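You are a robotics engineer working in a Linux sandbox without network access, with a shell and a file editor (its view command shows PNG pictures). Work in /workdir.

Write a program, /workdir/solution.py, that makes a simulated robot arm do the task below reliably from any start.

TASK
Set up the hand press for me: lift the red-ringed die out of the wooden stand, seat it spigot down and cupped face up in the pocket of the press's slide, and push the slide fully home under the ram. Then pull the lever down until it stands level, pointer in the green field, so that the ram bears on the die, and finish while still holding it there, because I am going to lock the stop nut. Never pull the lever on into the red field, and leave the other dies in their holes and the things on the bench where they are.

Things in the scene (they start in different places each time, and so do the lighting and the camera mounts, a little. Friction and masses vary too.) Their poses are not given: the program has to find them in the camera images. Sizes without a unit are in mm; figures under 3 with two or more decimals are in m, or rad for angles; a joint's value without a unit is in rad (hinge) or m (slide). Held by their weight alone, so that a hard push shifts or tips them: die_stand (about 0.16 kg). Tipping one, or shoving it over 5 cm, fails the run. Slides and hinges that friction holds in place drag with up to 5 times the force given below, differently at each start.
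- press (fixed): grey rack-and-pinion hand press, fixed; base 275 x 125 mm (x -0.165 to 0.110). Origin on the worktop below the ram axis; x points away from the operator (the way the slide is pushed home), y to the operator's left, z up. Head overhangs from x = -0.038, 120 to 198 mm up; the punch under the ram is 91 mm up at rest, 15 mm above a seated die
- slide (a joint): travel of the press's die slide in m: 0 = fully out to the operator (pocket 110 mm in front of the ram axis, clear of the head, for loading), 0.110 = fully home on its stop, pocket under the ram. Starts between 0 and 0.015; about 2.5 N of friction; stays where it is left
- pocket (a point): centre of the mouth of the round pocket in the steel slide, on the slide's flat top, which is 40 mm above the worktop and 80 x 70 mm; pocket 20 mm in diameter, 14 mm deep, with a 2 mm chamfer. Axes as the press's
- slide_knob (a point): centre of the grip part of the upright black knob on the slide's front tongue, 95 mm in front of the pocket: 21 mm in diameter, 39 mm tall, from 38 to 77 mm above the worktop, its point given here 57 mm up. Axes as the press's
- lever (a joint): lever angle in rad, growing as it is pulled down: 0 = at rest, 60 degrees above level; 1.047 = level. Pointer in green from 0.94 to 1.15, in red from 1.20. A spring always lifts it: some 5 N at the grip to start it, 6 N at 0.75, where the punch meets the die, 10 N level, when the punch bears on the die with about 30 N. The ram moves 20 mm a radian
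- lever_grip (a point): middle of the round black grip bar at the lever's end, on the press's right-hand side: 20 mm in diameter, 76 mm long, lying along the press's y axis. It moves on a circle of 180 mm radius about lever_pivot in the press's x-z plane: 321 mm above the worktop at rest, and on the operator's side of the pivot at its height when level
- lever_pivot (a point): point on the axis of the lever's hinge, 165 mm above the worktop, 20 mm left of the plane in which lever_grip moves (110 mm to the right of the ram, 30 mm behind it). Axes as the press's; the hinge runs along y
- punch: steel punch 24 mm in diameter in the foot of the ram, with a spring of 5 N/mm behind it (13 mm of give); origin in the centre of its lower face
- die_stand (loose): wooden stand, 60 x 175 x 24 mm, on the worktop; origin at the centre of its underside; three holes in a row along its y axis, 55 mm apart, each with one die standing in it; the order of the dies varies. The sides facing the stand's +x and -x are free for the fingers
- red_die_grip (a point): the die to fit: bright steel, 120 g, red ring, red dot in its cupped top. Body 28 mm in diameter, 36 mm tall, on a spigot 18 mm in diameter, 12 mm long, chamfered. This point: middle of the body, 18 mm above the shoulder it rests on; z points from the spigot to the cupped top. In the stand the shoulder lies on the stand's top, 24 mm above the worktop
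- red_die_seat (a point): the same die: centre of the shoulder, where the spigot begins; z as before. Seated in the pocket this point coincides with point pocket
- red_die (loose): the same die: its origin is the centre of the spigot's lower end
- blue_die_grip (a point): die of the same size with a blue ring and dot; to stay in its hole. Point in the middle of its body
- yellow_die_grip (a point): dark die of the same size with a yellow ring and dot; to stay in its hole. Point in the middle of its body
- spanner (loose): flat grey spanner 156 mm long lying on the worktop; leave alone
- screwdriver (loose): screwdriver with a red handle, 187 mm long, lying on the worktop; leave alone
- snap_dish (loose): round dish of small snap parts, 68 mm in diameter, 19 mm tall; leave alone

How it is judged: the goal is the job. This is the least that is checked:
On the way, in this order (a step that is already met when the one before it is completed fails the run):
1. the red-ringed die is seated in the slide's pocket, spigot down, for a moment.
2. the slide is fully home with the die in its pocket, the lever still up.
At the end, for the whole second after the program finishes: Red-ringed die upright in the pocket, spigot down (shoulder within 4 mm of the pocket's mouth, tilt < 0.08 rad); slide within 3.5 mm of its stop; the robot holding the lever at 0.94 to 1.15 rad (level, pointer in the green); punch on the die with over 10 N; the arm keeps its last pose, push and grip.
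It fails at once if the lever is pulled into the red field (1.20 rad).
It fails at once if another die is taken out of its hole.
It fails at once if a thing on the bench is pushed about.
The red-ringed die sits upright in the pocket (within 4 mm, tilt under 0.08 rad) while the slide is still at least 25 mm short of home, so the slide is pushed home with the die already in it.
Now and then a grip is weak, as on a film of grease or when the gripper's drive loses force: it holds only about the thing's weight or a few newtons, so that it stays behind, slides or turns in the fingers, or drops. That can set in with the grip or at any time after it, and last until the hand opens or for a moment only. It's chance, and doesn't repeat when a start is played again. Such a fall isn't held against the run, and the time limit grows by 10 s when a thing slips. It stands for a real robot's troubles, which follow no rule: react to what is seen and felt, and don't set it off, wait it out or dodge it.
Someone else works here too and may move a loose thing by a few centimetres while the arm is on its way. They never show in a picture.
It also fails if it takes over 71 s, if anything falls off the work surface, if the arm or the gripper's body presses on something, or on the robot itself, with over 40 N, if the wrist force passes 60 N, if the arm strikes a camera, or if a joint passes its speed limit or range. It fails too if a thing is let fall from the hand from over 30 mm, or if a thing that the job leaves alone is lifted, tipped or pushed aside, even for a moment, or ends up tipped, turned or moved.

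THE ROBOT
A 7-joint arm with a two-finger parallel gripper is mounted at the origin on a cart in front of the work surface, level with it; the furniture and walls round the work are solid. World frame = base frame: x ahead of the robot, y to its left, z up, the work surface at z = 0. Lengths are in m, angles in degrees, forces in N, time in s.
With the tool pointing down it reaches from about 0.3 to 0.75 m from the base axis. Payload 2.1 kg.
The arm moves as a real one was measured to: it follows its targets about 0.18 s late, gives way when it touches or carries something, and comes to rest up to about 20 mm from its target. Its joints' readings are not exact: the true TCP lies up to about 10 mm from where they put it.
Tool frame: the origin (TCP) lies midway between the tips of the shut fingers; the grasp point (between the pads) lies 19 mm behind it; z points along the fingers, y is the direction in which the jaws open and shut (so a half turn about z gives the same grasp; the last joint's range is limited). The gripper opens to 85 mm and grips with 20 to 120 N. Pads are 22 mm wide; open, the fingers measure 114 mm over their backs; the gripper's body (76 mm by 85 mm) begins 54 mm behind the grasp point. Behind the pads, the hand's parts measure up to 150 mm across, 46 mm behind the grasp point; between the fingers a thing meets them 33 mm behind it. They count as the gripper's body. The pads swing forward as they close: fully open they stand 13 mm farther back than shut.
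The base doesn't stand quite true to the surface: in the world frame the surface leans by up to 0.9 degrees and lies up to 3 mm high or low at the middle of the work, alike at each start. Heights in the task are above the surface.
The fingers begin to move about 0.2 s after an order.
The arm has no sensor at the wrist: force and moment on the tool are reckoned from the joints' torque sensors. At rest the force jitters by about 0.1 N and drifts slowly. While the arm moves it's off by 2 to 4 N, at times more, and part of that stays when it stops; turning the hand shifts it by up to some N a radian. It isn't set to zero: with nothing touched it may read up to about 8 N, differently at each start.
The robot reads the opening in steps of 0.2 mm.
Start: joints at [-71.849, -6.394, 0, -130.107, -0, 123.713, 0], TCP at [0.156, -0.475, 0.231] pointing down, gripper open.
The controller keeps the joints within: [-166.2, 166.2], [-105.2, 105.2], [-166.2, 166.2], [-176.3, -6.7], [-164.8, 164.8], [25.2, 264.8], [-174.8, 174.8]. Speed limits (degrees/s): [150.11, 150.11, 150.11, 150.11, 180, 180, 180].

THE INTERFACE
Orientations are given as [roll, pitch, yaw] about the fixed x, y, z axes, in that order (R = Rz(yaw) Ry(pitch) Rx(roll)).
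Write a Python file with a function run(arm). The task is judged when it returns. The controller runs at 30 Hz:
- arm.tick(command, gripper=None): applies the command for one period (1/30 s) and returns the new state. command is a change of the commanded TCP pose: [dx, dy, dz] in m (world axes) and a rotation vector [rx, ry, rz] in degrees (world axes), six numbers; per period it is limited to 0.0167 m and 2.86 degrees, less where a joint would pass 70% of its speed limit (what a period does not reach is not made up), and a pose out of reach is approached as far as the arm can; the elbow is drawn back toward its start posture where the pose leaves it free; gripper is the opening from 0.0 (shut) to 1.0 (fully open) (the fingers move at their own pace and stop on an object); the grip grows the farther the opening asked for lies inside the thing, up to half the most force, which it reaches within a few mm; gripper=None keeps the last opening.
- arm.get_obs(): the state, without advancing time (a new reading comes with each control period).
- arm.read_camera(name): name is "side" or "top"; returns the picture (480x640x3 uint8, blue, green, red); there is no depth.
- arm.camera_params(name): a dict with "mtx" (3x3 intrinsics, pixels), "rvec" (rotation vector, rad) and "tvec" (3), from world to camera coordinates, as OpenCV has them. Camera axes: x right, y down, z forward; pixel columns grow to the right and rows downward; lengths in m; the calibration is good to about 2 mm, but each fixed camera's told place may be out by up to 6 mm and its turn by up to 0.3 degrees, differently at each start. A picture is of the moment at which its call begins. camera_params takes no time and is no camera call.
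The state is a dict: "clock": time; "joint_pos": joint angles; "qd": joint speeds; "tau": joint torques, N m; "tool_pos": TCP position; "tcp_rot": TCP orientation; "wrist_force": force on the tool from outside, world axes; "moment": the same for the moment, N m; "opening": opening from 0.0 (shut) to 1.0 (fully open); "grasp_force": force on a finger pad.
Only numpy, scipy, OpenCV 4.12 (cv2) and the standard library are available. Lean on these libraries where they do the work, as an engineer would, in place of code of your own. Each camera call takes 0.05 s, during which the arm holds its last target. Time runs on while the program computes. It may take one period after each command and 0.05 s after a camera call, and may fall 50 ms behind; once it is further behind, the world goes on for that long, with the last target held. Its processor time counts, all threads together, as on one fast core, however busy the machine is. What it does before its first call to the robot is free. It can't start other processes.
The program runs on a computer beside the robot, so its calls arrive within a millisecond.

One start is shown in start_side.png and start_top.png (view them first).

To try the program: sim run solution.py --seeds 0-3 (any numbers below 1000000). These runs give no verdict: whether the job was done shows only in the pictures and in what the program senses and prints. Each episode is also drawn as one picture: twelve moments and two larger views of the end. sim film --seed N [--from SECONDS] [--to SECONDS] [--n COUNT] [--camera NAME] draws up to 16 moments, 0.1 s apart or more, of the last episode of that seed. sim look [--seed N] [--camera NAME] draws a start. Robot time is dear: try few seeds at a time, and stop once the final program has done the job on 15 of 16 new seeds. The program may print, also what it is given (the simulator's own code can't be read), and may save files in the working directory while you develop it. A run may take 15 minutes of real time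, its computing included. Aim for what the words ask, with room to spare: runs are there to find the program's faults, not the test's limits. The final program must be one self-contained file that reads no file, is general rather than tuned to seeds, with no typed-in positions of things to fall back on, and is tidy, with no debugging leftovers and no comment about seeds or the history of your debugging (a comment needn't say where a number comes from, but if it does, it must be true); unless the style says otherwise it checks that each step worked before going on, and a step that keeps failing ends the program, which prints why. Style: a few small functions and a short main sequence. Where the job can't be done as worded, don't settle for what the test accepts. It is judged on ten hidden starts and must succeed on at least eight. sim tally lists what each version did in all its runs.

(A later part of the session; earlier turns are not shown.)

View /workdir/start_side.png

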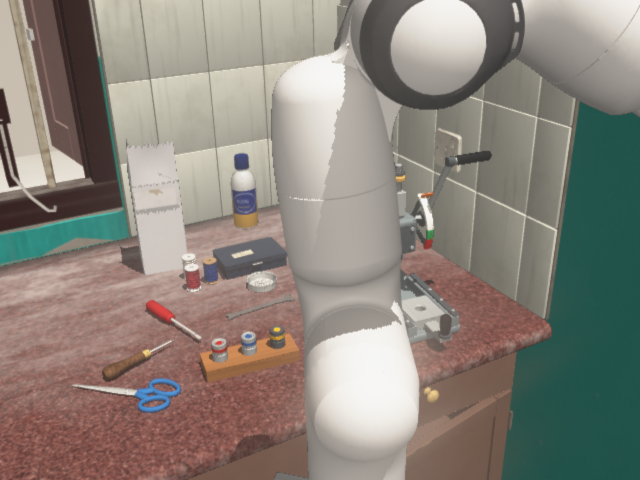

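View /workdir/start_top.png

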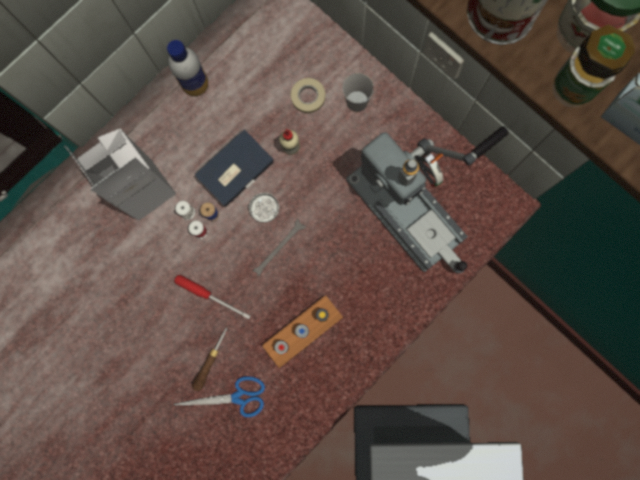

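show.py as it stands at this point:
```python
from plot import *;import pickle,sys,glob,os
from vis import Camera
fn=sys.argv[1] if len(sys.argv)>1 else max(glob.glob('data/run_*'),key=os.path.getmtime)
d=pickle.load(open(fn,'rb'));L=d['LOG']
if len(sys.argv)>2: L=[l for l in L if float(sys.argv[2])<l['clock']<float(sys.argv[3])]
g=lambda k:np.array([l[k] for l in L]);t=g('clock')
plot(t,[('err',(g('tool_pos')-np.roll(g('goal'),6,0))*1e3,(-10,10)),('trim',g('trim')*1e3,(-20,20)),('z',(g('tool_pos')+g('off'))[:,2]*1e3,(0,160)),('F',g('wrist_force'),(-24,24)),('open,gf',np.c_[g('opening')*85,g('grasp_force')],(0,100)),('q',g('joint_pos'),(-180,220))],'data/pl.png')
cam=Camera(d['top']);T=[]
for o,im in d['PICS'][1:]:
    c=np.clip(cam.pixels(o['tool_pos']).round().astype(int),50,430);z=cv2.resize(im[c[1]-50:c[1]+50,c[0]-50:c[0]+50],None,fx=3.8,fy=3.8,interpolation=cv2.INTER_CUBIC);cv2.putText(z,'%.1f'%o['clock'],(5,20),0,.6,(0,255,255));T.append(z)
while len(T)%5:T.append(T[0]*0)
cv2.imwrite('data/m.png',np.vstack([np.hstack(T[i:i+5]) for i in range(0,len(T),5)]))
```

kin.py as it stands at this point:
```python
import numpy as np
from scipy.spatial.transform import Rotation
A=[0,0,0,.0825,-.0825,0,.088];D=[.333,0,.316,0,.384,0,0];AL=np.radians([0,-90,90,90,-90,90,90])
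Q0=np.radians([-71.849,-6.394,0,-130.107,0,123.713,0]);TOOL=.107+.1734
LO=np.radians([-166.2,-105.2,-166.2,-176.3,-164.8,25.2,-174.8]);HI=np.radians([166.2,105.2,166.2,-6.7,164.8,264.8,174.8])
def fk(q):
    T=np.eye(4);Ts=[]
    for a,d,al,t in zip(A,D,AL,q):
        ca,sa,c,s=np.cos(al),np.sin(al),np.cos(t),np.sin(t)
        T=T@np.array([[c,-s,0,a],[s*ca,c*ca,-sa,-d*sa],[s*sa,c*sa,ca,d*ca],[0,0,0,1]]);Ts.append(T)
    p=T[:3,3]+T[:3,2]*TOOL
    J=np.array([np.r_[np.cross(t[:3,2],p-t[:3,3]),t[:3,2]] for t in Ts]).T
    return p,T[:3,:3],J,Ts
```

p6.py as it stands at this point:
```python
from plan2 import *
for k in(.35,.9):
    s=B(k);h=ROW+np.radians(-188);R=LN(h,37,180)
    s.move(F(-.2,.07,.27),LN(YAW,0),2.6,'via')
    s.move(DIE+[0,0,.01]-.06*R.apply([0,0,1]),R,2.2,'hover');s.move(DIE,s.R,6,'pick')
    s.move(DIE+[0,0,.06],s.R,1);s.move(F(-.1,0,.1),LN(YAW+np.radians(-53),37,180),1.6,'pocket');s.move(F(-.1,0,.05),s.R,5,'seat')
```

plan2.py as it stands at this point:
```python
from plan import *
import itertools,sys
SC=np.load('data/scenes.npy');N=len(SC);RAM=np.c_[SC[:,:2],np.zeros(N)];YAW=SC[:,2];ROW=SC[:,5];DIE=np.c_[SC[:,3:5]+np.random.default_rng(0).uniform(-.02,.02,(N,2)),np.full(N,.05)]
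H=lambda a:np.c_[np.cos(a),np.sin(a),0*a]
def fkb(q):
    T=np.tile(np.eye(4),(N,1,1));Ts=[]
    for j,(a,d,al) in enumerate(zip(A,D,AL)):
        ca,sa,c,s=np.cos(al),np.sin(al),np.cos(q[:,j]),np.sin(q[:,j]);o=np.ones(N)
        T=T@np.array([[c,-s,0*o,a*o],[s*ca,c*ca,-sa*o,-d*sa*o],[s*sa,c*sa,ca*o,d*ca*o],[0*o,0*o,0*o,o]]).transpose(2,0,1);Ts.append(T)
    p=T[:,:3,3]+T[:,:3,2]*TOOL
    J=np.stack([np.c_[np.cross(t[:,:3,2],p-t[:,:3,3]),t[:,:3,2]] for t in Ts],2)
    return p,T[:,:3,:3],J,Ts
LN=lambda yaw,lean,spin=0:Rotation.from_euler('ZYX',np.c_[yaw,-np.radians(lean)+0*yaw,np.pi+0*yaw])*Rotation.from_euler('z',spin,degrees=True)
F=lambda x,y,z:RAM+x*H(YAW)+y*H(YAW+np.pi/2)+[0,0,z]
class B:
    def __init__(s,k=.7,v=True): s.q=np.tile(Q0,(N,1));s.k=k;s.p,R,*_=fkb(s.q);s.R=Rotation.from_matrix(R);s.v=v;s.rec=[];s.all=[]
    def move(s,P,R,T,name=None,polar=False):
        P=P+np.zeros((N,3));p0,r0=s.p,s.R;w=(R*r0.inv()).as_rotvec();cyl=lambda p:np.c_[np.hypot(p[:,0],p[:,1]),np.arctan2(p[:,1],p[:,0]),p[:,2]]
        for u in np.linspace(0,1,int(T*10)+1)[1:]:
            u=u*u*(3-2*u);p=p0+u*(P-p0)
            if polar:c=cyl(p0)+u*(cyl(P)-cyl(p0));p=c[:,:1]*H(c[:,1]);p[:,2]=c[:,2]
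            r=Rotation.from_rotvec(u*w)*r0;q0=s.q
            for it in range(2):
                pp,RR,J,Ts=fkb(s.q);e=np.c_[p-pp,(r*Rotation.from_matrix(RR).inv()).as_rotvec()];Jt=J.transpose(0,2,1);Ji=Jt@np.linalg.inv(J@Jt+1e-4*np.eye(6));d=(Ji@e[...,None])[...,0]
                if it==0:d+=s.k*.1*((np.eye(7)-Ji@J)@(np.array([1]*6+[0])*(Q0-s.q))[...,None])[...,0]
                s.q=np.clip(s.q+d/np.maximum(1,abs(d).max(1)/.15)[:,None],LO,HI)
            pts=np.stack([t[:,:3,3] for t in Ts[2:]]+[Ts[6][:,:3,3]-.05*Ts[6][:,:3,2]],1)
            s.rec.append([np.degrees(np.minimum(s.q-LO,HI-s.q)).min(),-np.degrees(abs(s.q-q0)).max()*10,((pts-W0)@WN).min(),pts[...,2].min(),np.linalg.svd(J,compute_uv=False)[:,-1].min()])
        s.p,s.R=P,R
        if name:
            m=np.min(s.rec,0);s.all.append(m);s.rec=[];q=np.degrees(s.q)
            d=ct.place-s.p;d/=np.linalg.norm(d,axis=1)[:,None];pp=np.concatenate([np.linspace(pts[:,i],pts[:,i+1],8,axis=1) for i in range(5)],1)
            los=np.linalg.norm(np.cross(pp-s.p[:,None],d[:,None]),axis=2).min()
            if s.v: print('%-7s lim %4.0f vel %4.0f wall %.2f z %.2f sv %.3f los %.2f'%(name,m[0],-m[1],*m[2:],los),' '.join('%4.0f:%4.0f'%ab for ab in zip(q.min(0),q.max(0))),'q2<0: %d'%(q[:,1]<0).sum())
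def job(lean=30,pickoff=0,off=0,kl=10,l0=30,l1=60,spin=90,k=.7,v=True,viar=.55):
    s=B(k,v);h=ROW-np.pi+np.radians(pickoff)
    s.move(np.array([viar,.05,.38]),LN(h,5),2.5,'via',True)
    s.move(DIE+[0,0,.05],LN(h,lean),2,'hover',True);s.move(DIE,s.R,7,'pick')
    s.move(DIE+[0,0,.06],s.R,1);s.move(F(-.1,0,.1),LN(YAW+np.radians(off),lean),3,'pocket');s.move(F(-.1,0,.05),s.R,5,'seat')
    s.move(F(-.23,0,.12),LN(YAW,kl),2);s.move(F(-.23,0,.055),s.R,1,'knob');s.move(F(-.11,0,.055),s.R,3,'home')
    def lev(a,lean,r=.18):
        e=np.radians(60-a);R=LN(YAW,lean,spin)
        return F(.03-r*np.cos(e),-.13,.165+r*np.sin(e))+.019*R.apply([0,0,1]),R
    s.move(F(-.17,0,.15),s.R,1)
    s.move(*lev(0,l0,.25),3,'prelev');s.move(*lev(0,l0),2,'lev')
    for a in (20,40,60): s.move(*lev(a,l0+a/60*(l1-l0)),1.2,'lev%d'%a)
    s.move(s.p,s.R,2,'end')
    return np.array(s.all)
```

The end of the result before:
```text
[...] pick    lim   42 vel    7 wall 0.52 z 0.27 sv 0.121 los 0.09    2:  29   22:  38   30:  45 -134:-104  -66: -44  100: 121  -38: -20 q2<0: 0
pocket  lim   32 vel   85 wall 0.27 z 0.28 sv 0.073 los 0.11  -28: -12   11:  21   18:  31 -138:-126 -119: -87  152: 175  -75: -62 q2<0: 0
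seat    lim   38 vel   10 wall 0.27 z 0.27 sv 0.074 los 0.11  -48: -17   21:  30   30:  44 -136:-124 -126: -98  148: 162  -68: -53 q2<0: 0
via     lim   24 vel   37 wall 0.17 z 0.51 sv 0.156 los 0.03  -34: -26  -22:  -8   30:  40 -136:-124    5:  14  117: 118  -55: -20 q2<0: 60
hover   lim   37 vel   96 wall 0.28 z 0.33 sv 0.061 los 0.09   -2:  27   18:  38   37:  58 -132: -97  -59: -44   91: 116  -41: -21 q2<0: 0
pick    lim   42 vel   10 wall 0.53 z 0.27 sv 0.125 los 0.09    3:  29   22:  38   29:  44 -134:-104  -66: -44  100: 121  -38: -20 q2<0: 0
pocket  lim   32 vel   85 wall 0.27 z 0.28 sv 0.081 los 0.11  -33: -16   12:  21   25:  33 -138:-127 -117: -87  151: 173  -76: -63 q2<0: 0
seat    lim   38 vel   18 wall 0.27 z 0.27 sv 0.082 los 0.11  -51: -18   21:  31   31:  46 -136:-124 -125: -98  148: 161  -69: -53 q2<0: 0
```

```bash
cd /workdir; cat solution.py tail.py > dbg.py; sim run dbg.py --seeds 2; python3 show.py
```

```text
seed 2: ran (45.93 s, 0.07 s of it while the program computed)
  peaks (forces smoothed over 0.04 s; joint_speed as a share of its limit): {'wrist_N': 24.08, 'joint_speed': 0.31}
  printed:
    The die is seated, the slide is home and I am holding the lever level.
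    6.0 calibrate [-3.6, 1.3, 0.0] | 6.0 see_die [-0.0, 0.1] | 7.2 see_die [-0.1, -0.4] | 9.5 feel (True, [432.1, 265.8, 28.5], [-4.8, -1.0, 3.2]) | 9.6 see_die [-0.1, 0.3] | 9.6 calibrate [0.0, 0.0, 0.2] | 12.2 grip (26.2, 59) | 12.3 see_die [0.5, 0.5] | 17.3 see_die [3.7, 0.5] | 21.4 feel (True, [577.5, 52.4, 52.7], [-8.5, -0.2, 6.7]) | 21.9 calibrate [2.7, 0.2, -1.7] | 22.4 grip (45.9, 0) | 23.3 see_die [0.6, 0.4] | 30.1 feel (False, [543.5, 37.1, 55.0], [-6.5, -1.9, 0.6]) | 32.4 feel (True, [560.6, 46.5, 55.9], [-20.5, -9.9, 6.3]) | 33.5 push_slide_home maxx -114.8 | 39.3 grip (18.9, 58) | 44.5 pull_lever ([-1.7, 1.6, 4.5], [-3.1, 2.3, 12.5], 18.7)
    data/run_219869029.pkl
seed 2 drawn, picture: /workdir/pics/film_4_2.png
1 run
```

View /workdir/pics/film_4_2.png

View /workdir/data/pl.png

View /workdir/data/m.png

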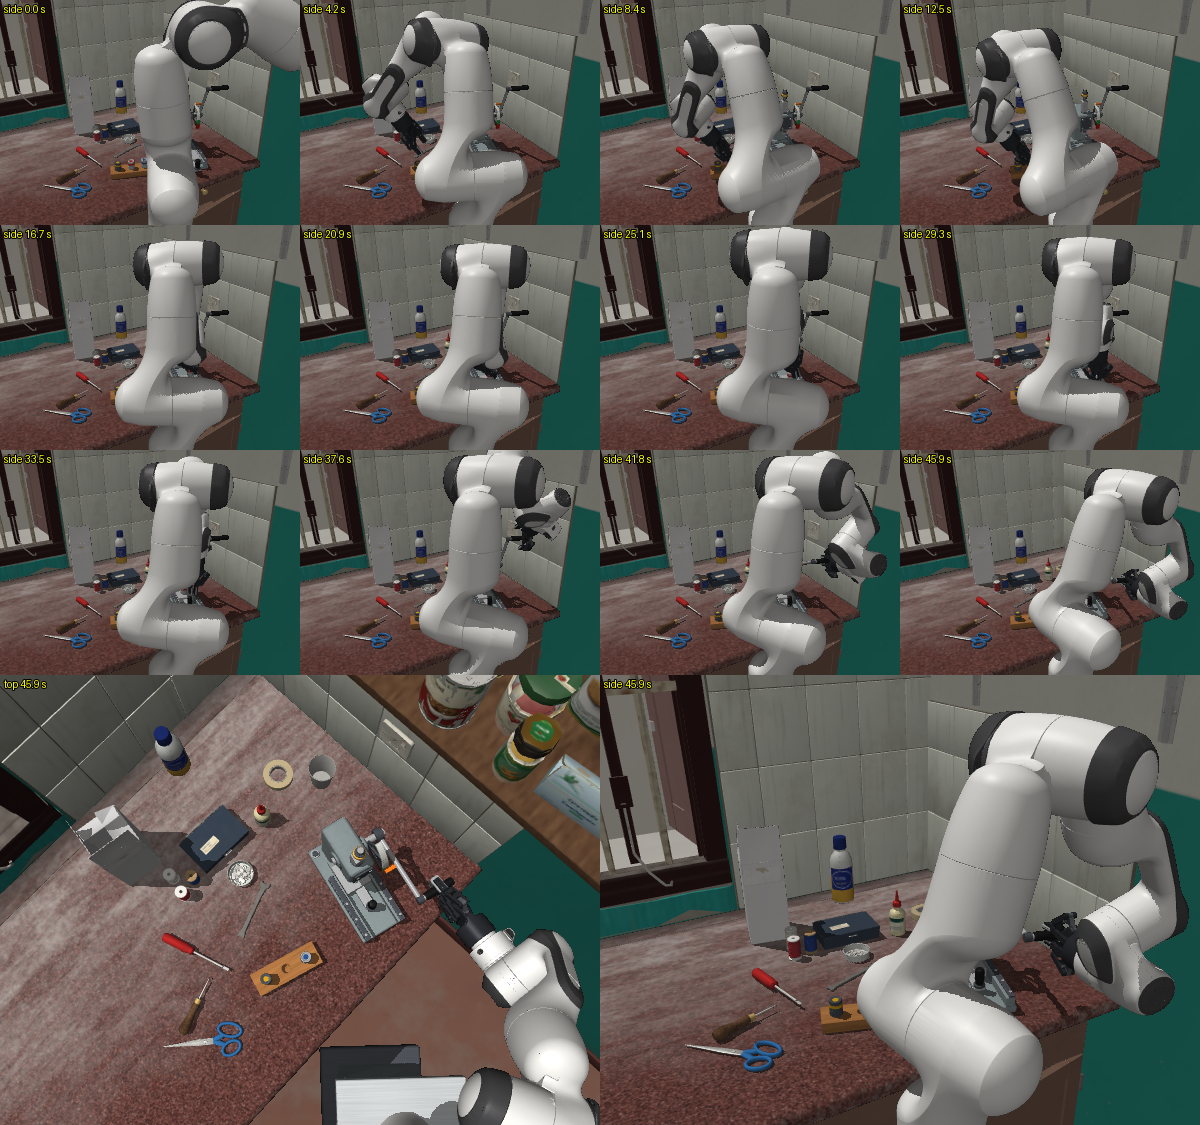

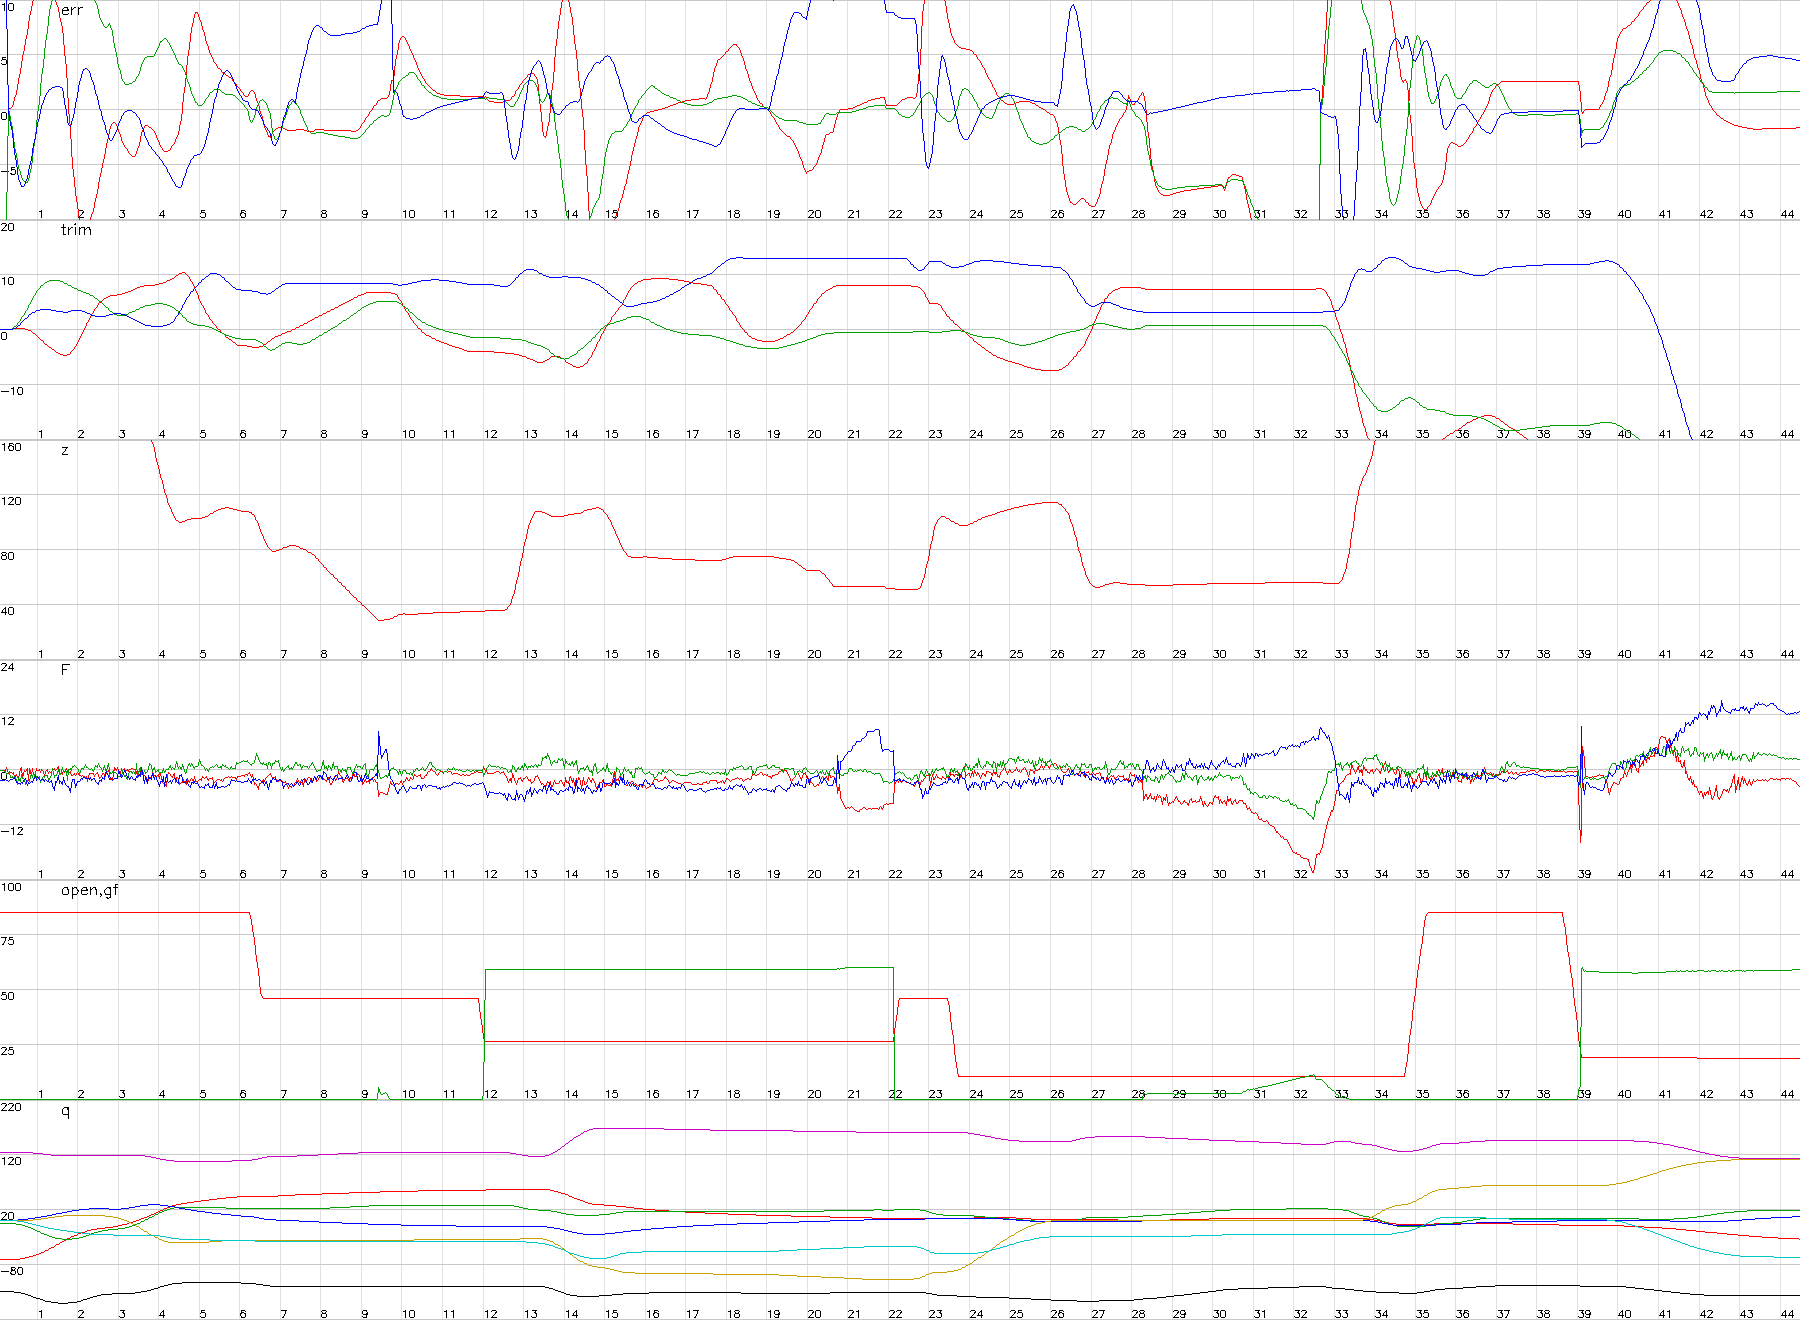

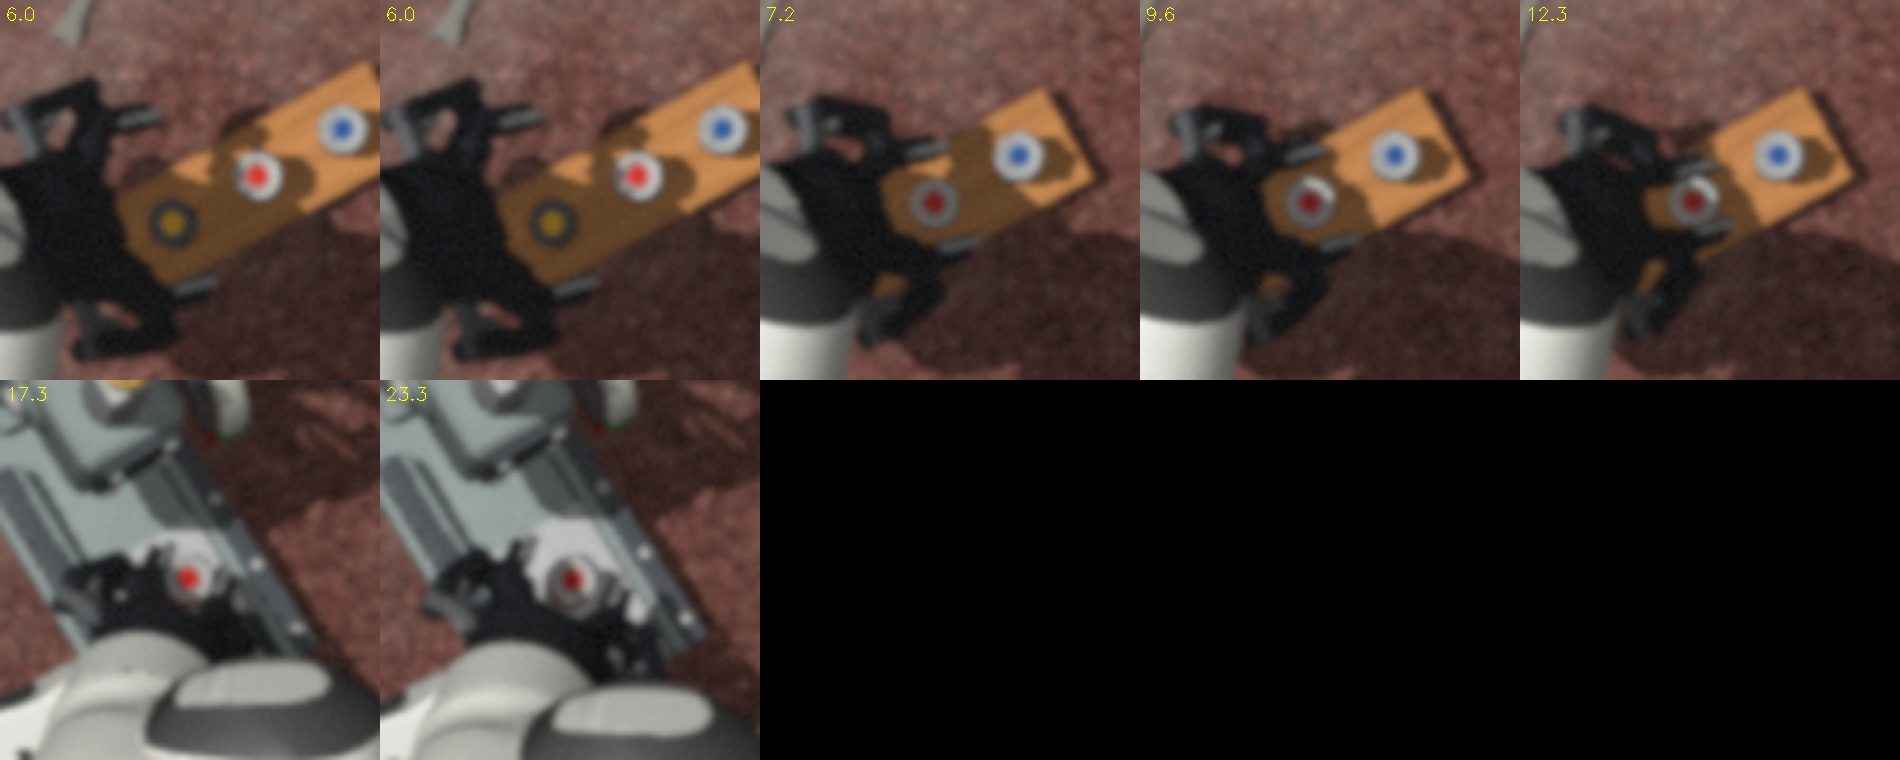

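```bash
cd /workdir; cp $(ls -t data/run_* | head -1) data/first.pkl; cat > fitn2.py <<'E'
from kin import *;import pickle
np.set_printoptions(precision=3,suppress=True,linewidth=200)
from multiprocessing import Pool
Ls=[pickle.load(open('data/p2.pkl','rb'))[0],pickle.load(open('data/first.pkl','rb'))['LOG']]
Qs=[np.radians([l['joint_pos'] for l in L])[::3] for L in Ls];PR=[[fk(q)[:2] for q in Q] for Q in Qs]
def f(a):
    w,k=a;o=[]
    for Q,pr in zip(Qs,PR):
        q=Q0.copy();out=[]
        for P,RR in pr:
            for it in range(2):
                p,R,J,_=fk(q);e=np.r_[P-p,Rotation.from_matrix(RR@R.T).as_rotvec()];Ji=np.linalg.pinv(J);d=Ji@e
                if it==0:d+=k*.1*(np.eye(7)-Ji@J)@(np.array(w)*(Q0-q))
                q=q+d
            out.append(q)
        o.append(np.degrees(np.sqrt(((out-Q)**2).mean())).round(1))
    return sum(o),o,a
for r in sorted(Pool(4).map(f,[(w,k) for w in([1]*7,[1]*6+[0],[0,1,1,1,1,1,0],[0,0,1,0,0,0,0],[0,1,1,1,0,0,0],[0,0,1,0,1,0,0],[0]+[1]*6,[0,1,1,1,1,0,0]) for k in(.1,.2,.3,.5,1,2)]))[:6]:print(r)
from scipy.optimize import least_squares
L=Ls[1];U=np.array([l['goal']+l['trim'] for l in L]);X=np.array([l['tool_pos'] for l in L])
def sim(p,u,x0):
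    w,z,d,F,b=p;x=x0;v=0;o=[];t=np.arange(len(u)*8)/8;uu=np.interp(t-d*30,np.arange(len(u)),u);h=1/240
    for i,a in enumerate(uu):
        v+=h*(w*w*(a+b-x)-2*z*w*v);v=np.sign(v)*max(abs(v)-h*w*w*F,0);x+=h*v
        if i%8==7:o.append(x)
    return np.array(o)
for ax in range(3):
  for a,b in((60,260),(370,580),(690,820)):
    r=least_squares(lambda p:sim(p,U[a:b,ax],X[a,ax])[15:]-X[a+15:b,ax],[9,.7,.05,.003,0],x_scale=[1,.1,.01,.001,.001]);print(ax,a,r.x*[1,1,1,1e3,1e3],np.std(r.fun)*1e3)
E
OMP_NUM_THREADS=1 python3 fitn2.py
```

```text
(np.float64(2.4000000000000004), [np.float64(1.1), np.float64(1.3)], ([0, 1, 1, 1, 1, 1, 0], 0.5))
(np.float64(5.800000000000001), [np.float64(2.1), np.float64(3.7)], ([0, 1, 1, 1, 1, 1, 0], 0.3))
(np.float64(9.399999999999999), [np.float64(5.6), np.float64(3.8)], ([0, 1, 1, 1, 0, 0, 0], 0.5))
(np.float64(9.4), [np.float64(3.7), np.float64(5.7)], ([0, 1, 1, 1, 1, 1, 0], 0.2))
(np.float64(9.7), [np.float64(7.0), np.float64(2.7)], ([0, 1, 1, 1, 1, 0, 0], 0.5))
(np.float64(10.2), [np.float64(5.6), np.float64(4.6)], ([0, 1, 1, 1, 1, 0, 0], 0.3))
0 60 [ 3.369  0.445 -0.57   3.492 -2.934] 3.690478292672738
0 370 [ 9.162  0.542 -0.047  6.383 -3.369] 2.0097389695746313
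0 690 [ 1.041  0.602 -1.508 -6.715  6.551] 0.754095126411169
1 60 [7.57  0.61  0.04  4.028 0.095] 1.207297347762683
1 370 [6.293 0.404 0.06  2.578 0.615] 0.8822451217181513
1 690 [ 8.394  0.146  0.25   0.216 -0.642] 0.6145120828010903
2 60 [11.114  0.358  0.163  2.699 -6.488] 2.1410606507935217
2 370 [ 7.681  0.427  0.085  5.141 -8.454] 1.312897182377151
2 690 [ 5.659  0.415 -0.025  7.64  -4.346] 1.2825619941310937
```

```bash
cd /workdir; sed -i 's/np.array(\[1\]\*6+\[0\])/np.array([0]+[1]*5+[0])/' plan2.py
cat > p6.py <<'E'
from plan2 import *
s=B(.5);h=ROW+np.radians(-188);R=LN(h,37,180)
s.move(F(-.2,.07,.27),LN(YAW,0),2.6,'via')
s.move(DIE+[0,0,.01]-.06*R.apply([0,0,1]),R,2.2,'hover');s.move(DIE,s.R,6,'pick')
s.move(DIE+[0,0,.06],s.R,1);s.move(F(-.1,0,.1),LN(YAW+np.radians(-53),37,180),1.6,'pocket');s.move(F(-.1,0,.05),s.R,6,'seat')
s.move(F(-.115,.02,.11),s.R,1)
s.move(F(-.235,0,.115),LN(YAW,0),2.7);s.move(F(-.235,0,.055),s.R,1,'knob');s.move(F(-.115,0,.055),s.R,4,'home');s.move(F(-.16,0,.125),s.R,1)
g=F(-.06,-.13,0);sk=np.arctan2(g[:,1],g[:,0])+np.radians(36)-YAW
def lev(a,back=0):
    e=np.radians(60-a);R=LN(YAW,48+26*a/60)*Rotation.from_euler('x',sk)*Rotation.from_euler('z',90,degrees=True)
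    return F(.03-.18*np.cos(e),-.13,.165+.18*np.sin(e))+(.019-back)*R.apply([0,0,1]),R
r=lev(0)[1];s.move(F(-.21,-.07,.27),Rotation.from_rotvec((r*s.R.inv()).as_rotvec()/2)*s.R,1.2,'mid')
s.move(*lev(0,.065),1.3,'prelev');s.move(*lev(0),3,'lev')
for b in (20,40,60): s.move(*lev(b),1.3,'lev%d'%b)
E
OMP_NUM_THREADS=1 python3 p6.py
cat > oned.py <<'E'
import numpy as np,itertools
rng=np.random.default_rng(0);N=400
w=rng.uniform(6,10,N);z=rng.uniform(.45,.7,N);F=rng.uniform(2.5,7,N);x0=rng.uniform(-5,5,N);pre=rng.uniform(-1,1,N)*F;st=rng.uniform(1,1.2,N)
for I,A,S in itertools.product((2,3,4.5),(0,2,3,4),(1,2)):
    x=x0.copy();v=0*x;tr=x+pre;q=[tr.copy()]*2;E=[]
    for k in range(90):
        e=-x;tr=tr+I*e/30;q.append(tr+A*np.tanh(e/S));u=q.pop(0)
        for _ in range(8):
            f=np.where(v==0,F*st,F);v=v+(w*w*(u-x)-2*z*w*v)/240;v=np.sign(v)*np.maximum(abs(v)-w*w*f/240,0);x=x+v/240
        E.append(abs(x))
    E=np.array(E);print(I,A,S,[np.percentile(E[k],[50,95]).round(1).tolist() for k in(15,30,45,89)])
E
python3 oned.py
```

```text
via     lim   24 vel   41 wall 0.17 z 0.51 sv 0.181 los 0.03  -22: -14  -19:  -7   19:  28 -136:-124    3:   9  118: 118  -52: -18 q2<0: 60
hover   lim   37 vel   49 wall 0.28 z 0.33 sv 0.144 los 0.10   18:  39   12:  34   21:  37 -133: -98  -52: -37   95: 121  -45: -25 q2<0: 0
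pick    lim   41 vel   15 wall 0.56 z 0.27 sv 0.158 los 0.11   43:  66   16:  34  -10:  -2 -136:-106  -51: -23  111: 134  -48: -33 q2<0: 0
pocket  lim   30 vel  131 wall 0.27 z 0.28 sv 0.039 los 0.11    7:  38   11:  21  -31: -13 -138:-123 -135: -75  164: 183  -71: -41 q2<0: 0
seat    lim   32 vel   23 wall 0.27 z 0.27 sv 0.042 los 0.10  -39:  23   18:  27  -12:  34 -134:-122 -129: -89  161: 168  -61: -48 q2<0: 0
knob    lim   28 vel   76 wall 0.21 z 0.28 sv 0.080 los 0.04  -24:  11    5:  16   -6:  13 -148:-131   -6:   2  147: 153  -52: -24 q2<0: 0
home    lim   28 vel    9 wall 0.21 z 0.34 sv 0.183 los 0.03   -6:  11   19:  28   -1:   5 -127:-111   -3:   1  139: 146  -44: -19 q2<0: 0
mid     lim   40 vel   42 wall 0.11 z 0.34 sv 0.184 los 0.15  -19:  -1  -14:   3  -10:  -3 -136:-118   28:  32  125: 127  -40: -14 q2<0: 51
prelev  lim   40 vel   38 wall 0.11 z 0.52 sv 0.179 los 0.19  -14:  -1   -6:   6  -10:   3 -126:-112   57:  61  138: 147   -7:   9 q2<0: 30
lev     lim   50 vel    5 wall 0.12 z 0.49 sv 0.159 los 0.18  -14:  -3    2:  15   -4:   8 -122:-106   58:  65  143: 152   -9:   7 q2<0: 0
lev20   lim   44 vel   31 wall 0.12 z 0.42 sv 0.159 los 0.19  -22:  -7   -1:  14   -5:  11 -132:-115   83:  88  141: 147  -34: -19 q2<0: 1
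lev40   lim   38 vel   27 wall 0.13 z 0.33 sv 0.173 los 0.21  -27: -12    3:  17   -6:  10 -138:-120  100: 103  131: 137  -51: -42 q2<0: 0
lev60   lim   37 vel   21 wall 0.13 z 0.23 sv 0.198 los 0.23  -32: -18   14:  26   -4:  11 -139:-120  110: 113  117: 126  -64: -60 q2<0: 0
2 0 1 [[2.3, 4.7], [1.2, 4.2], [0.4, 2.6], [0.1, 0.9]]
2 0 2 [[2.3, 4.7], [1.2, 4.2], [0.4, 2.6], [0.1, 0.9]]
2 2 1 [[1.7, 4.6], [0.7, 3.5], [0.5, 2.0], [0.2, 0.5]]
2 2 2 [[1.8, 4.6], [0.9, 3.6], [0.6, 2.0], [0.2, 0.7]]
2 3 1 [[1.3, 4.5], [0.6, 3.1], [0.5, 1.6], [0.3, 0.6]]
2 3 2 [[1.5, 4.5], [0.9, 3.2], [0.7, 1.7], [0.2, 0.7]]
2 4 1 [[1.0, 4.3], [0.7, 2.7], [0.6, 1.3], [0.3, 0.8]]
2 4 2 [[1.2, 4.3], [0.9, 2.7], [0.7, 1.5], [0.3, 0.7]]
3 0 1 [[1.9, 4.6], [0.9, 2.8], [0.8, 1.7], [0.6, 1.4]]
3 0 2 [[1.9, 4.6], [0.9, 2.8], [0.8, 1.7], [0.6, 1.4]]
3 2 1 [[1.3, 4.4], [0.4, 2.1], [0.3, 1.1], [0.2, 0.7]]
3 2 2 [[1.4, 4.4], [0.3, 2.2], [0.2, 1.2], [0.1, 0.5]]
3 3 1 [[1.1, 4.2], [0.4, 1.8], [0.3, 1.0], [0.2, 0.6]]
3 3 2 [[1.1, 4.2], [0.4, 1.9], [0.3, 1.1], [0.1, 0.5]]
3 4 1 [[0.9, 3.9], [0.4, 1.5], [0.3, 1.0], [0.2, 0.5]]
3 4 2 [[1.0, 3.9], [0.5, 1.6], [0.4, 1.0], [0.1, 0.5]]
4.5 0 1 [[1.5, 4.2], [1.4, 2.8], [1.3, 2.8], [0.9, 1.9]]
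4.5 0 2 [[1.5, 4.2], [1.4, 2.8], [1.3, 2.8], [0.9, 1.9]]
4.5 2 1 [[1.1, 3.7], [0.8, 1.9], [0.6, 1.7], [0.2, 0.8]]
4.5 2 2 [[1.1, 3.7], [0.7, 1.8], [0.5, 1.5], [0.3, 0.9]]
4.5 3 1 [[1.0, 3.4], [0.7, 1.6], [0.4, 1.4], [0.1, 0.7]]
4.5 3 2 [[0.9, 3.4], [0.6, 1.5], [0.3, 1.3], [0.1, 0.8]]
4.5 4 1 [[0.9, 2.8], [0.5, 1.5], [0.3, 1.2], [0.1, 0.5]]
4.5 4 2 [[0.8, 2.9], [0.4, 1.4], [0.3, 1.1], [0.1, 0.6]]
```

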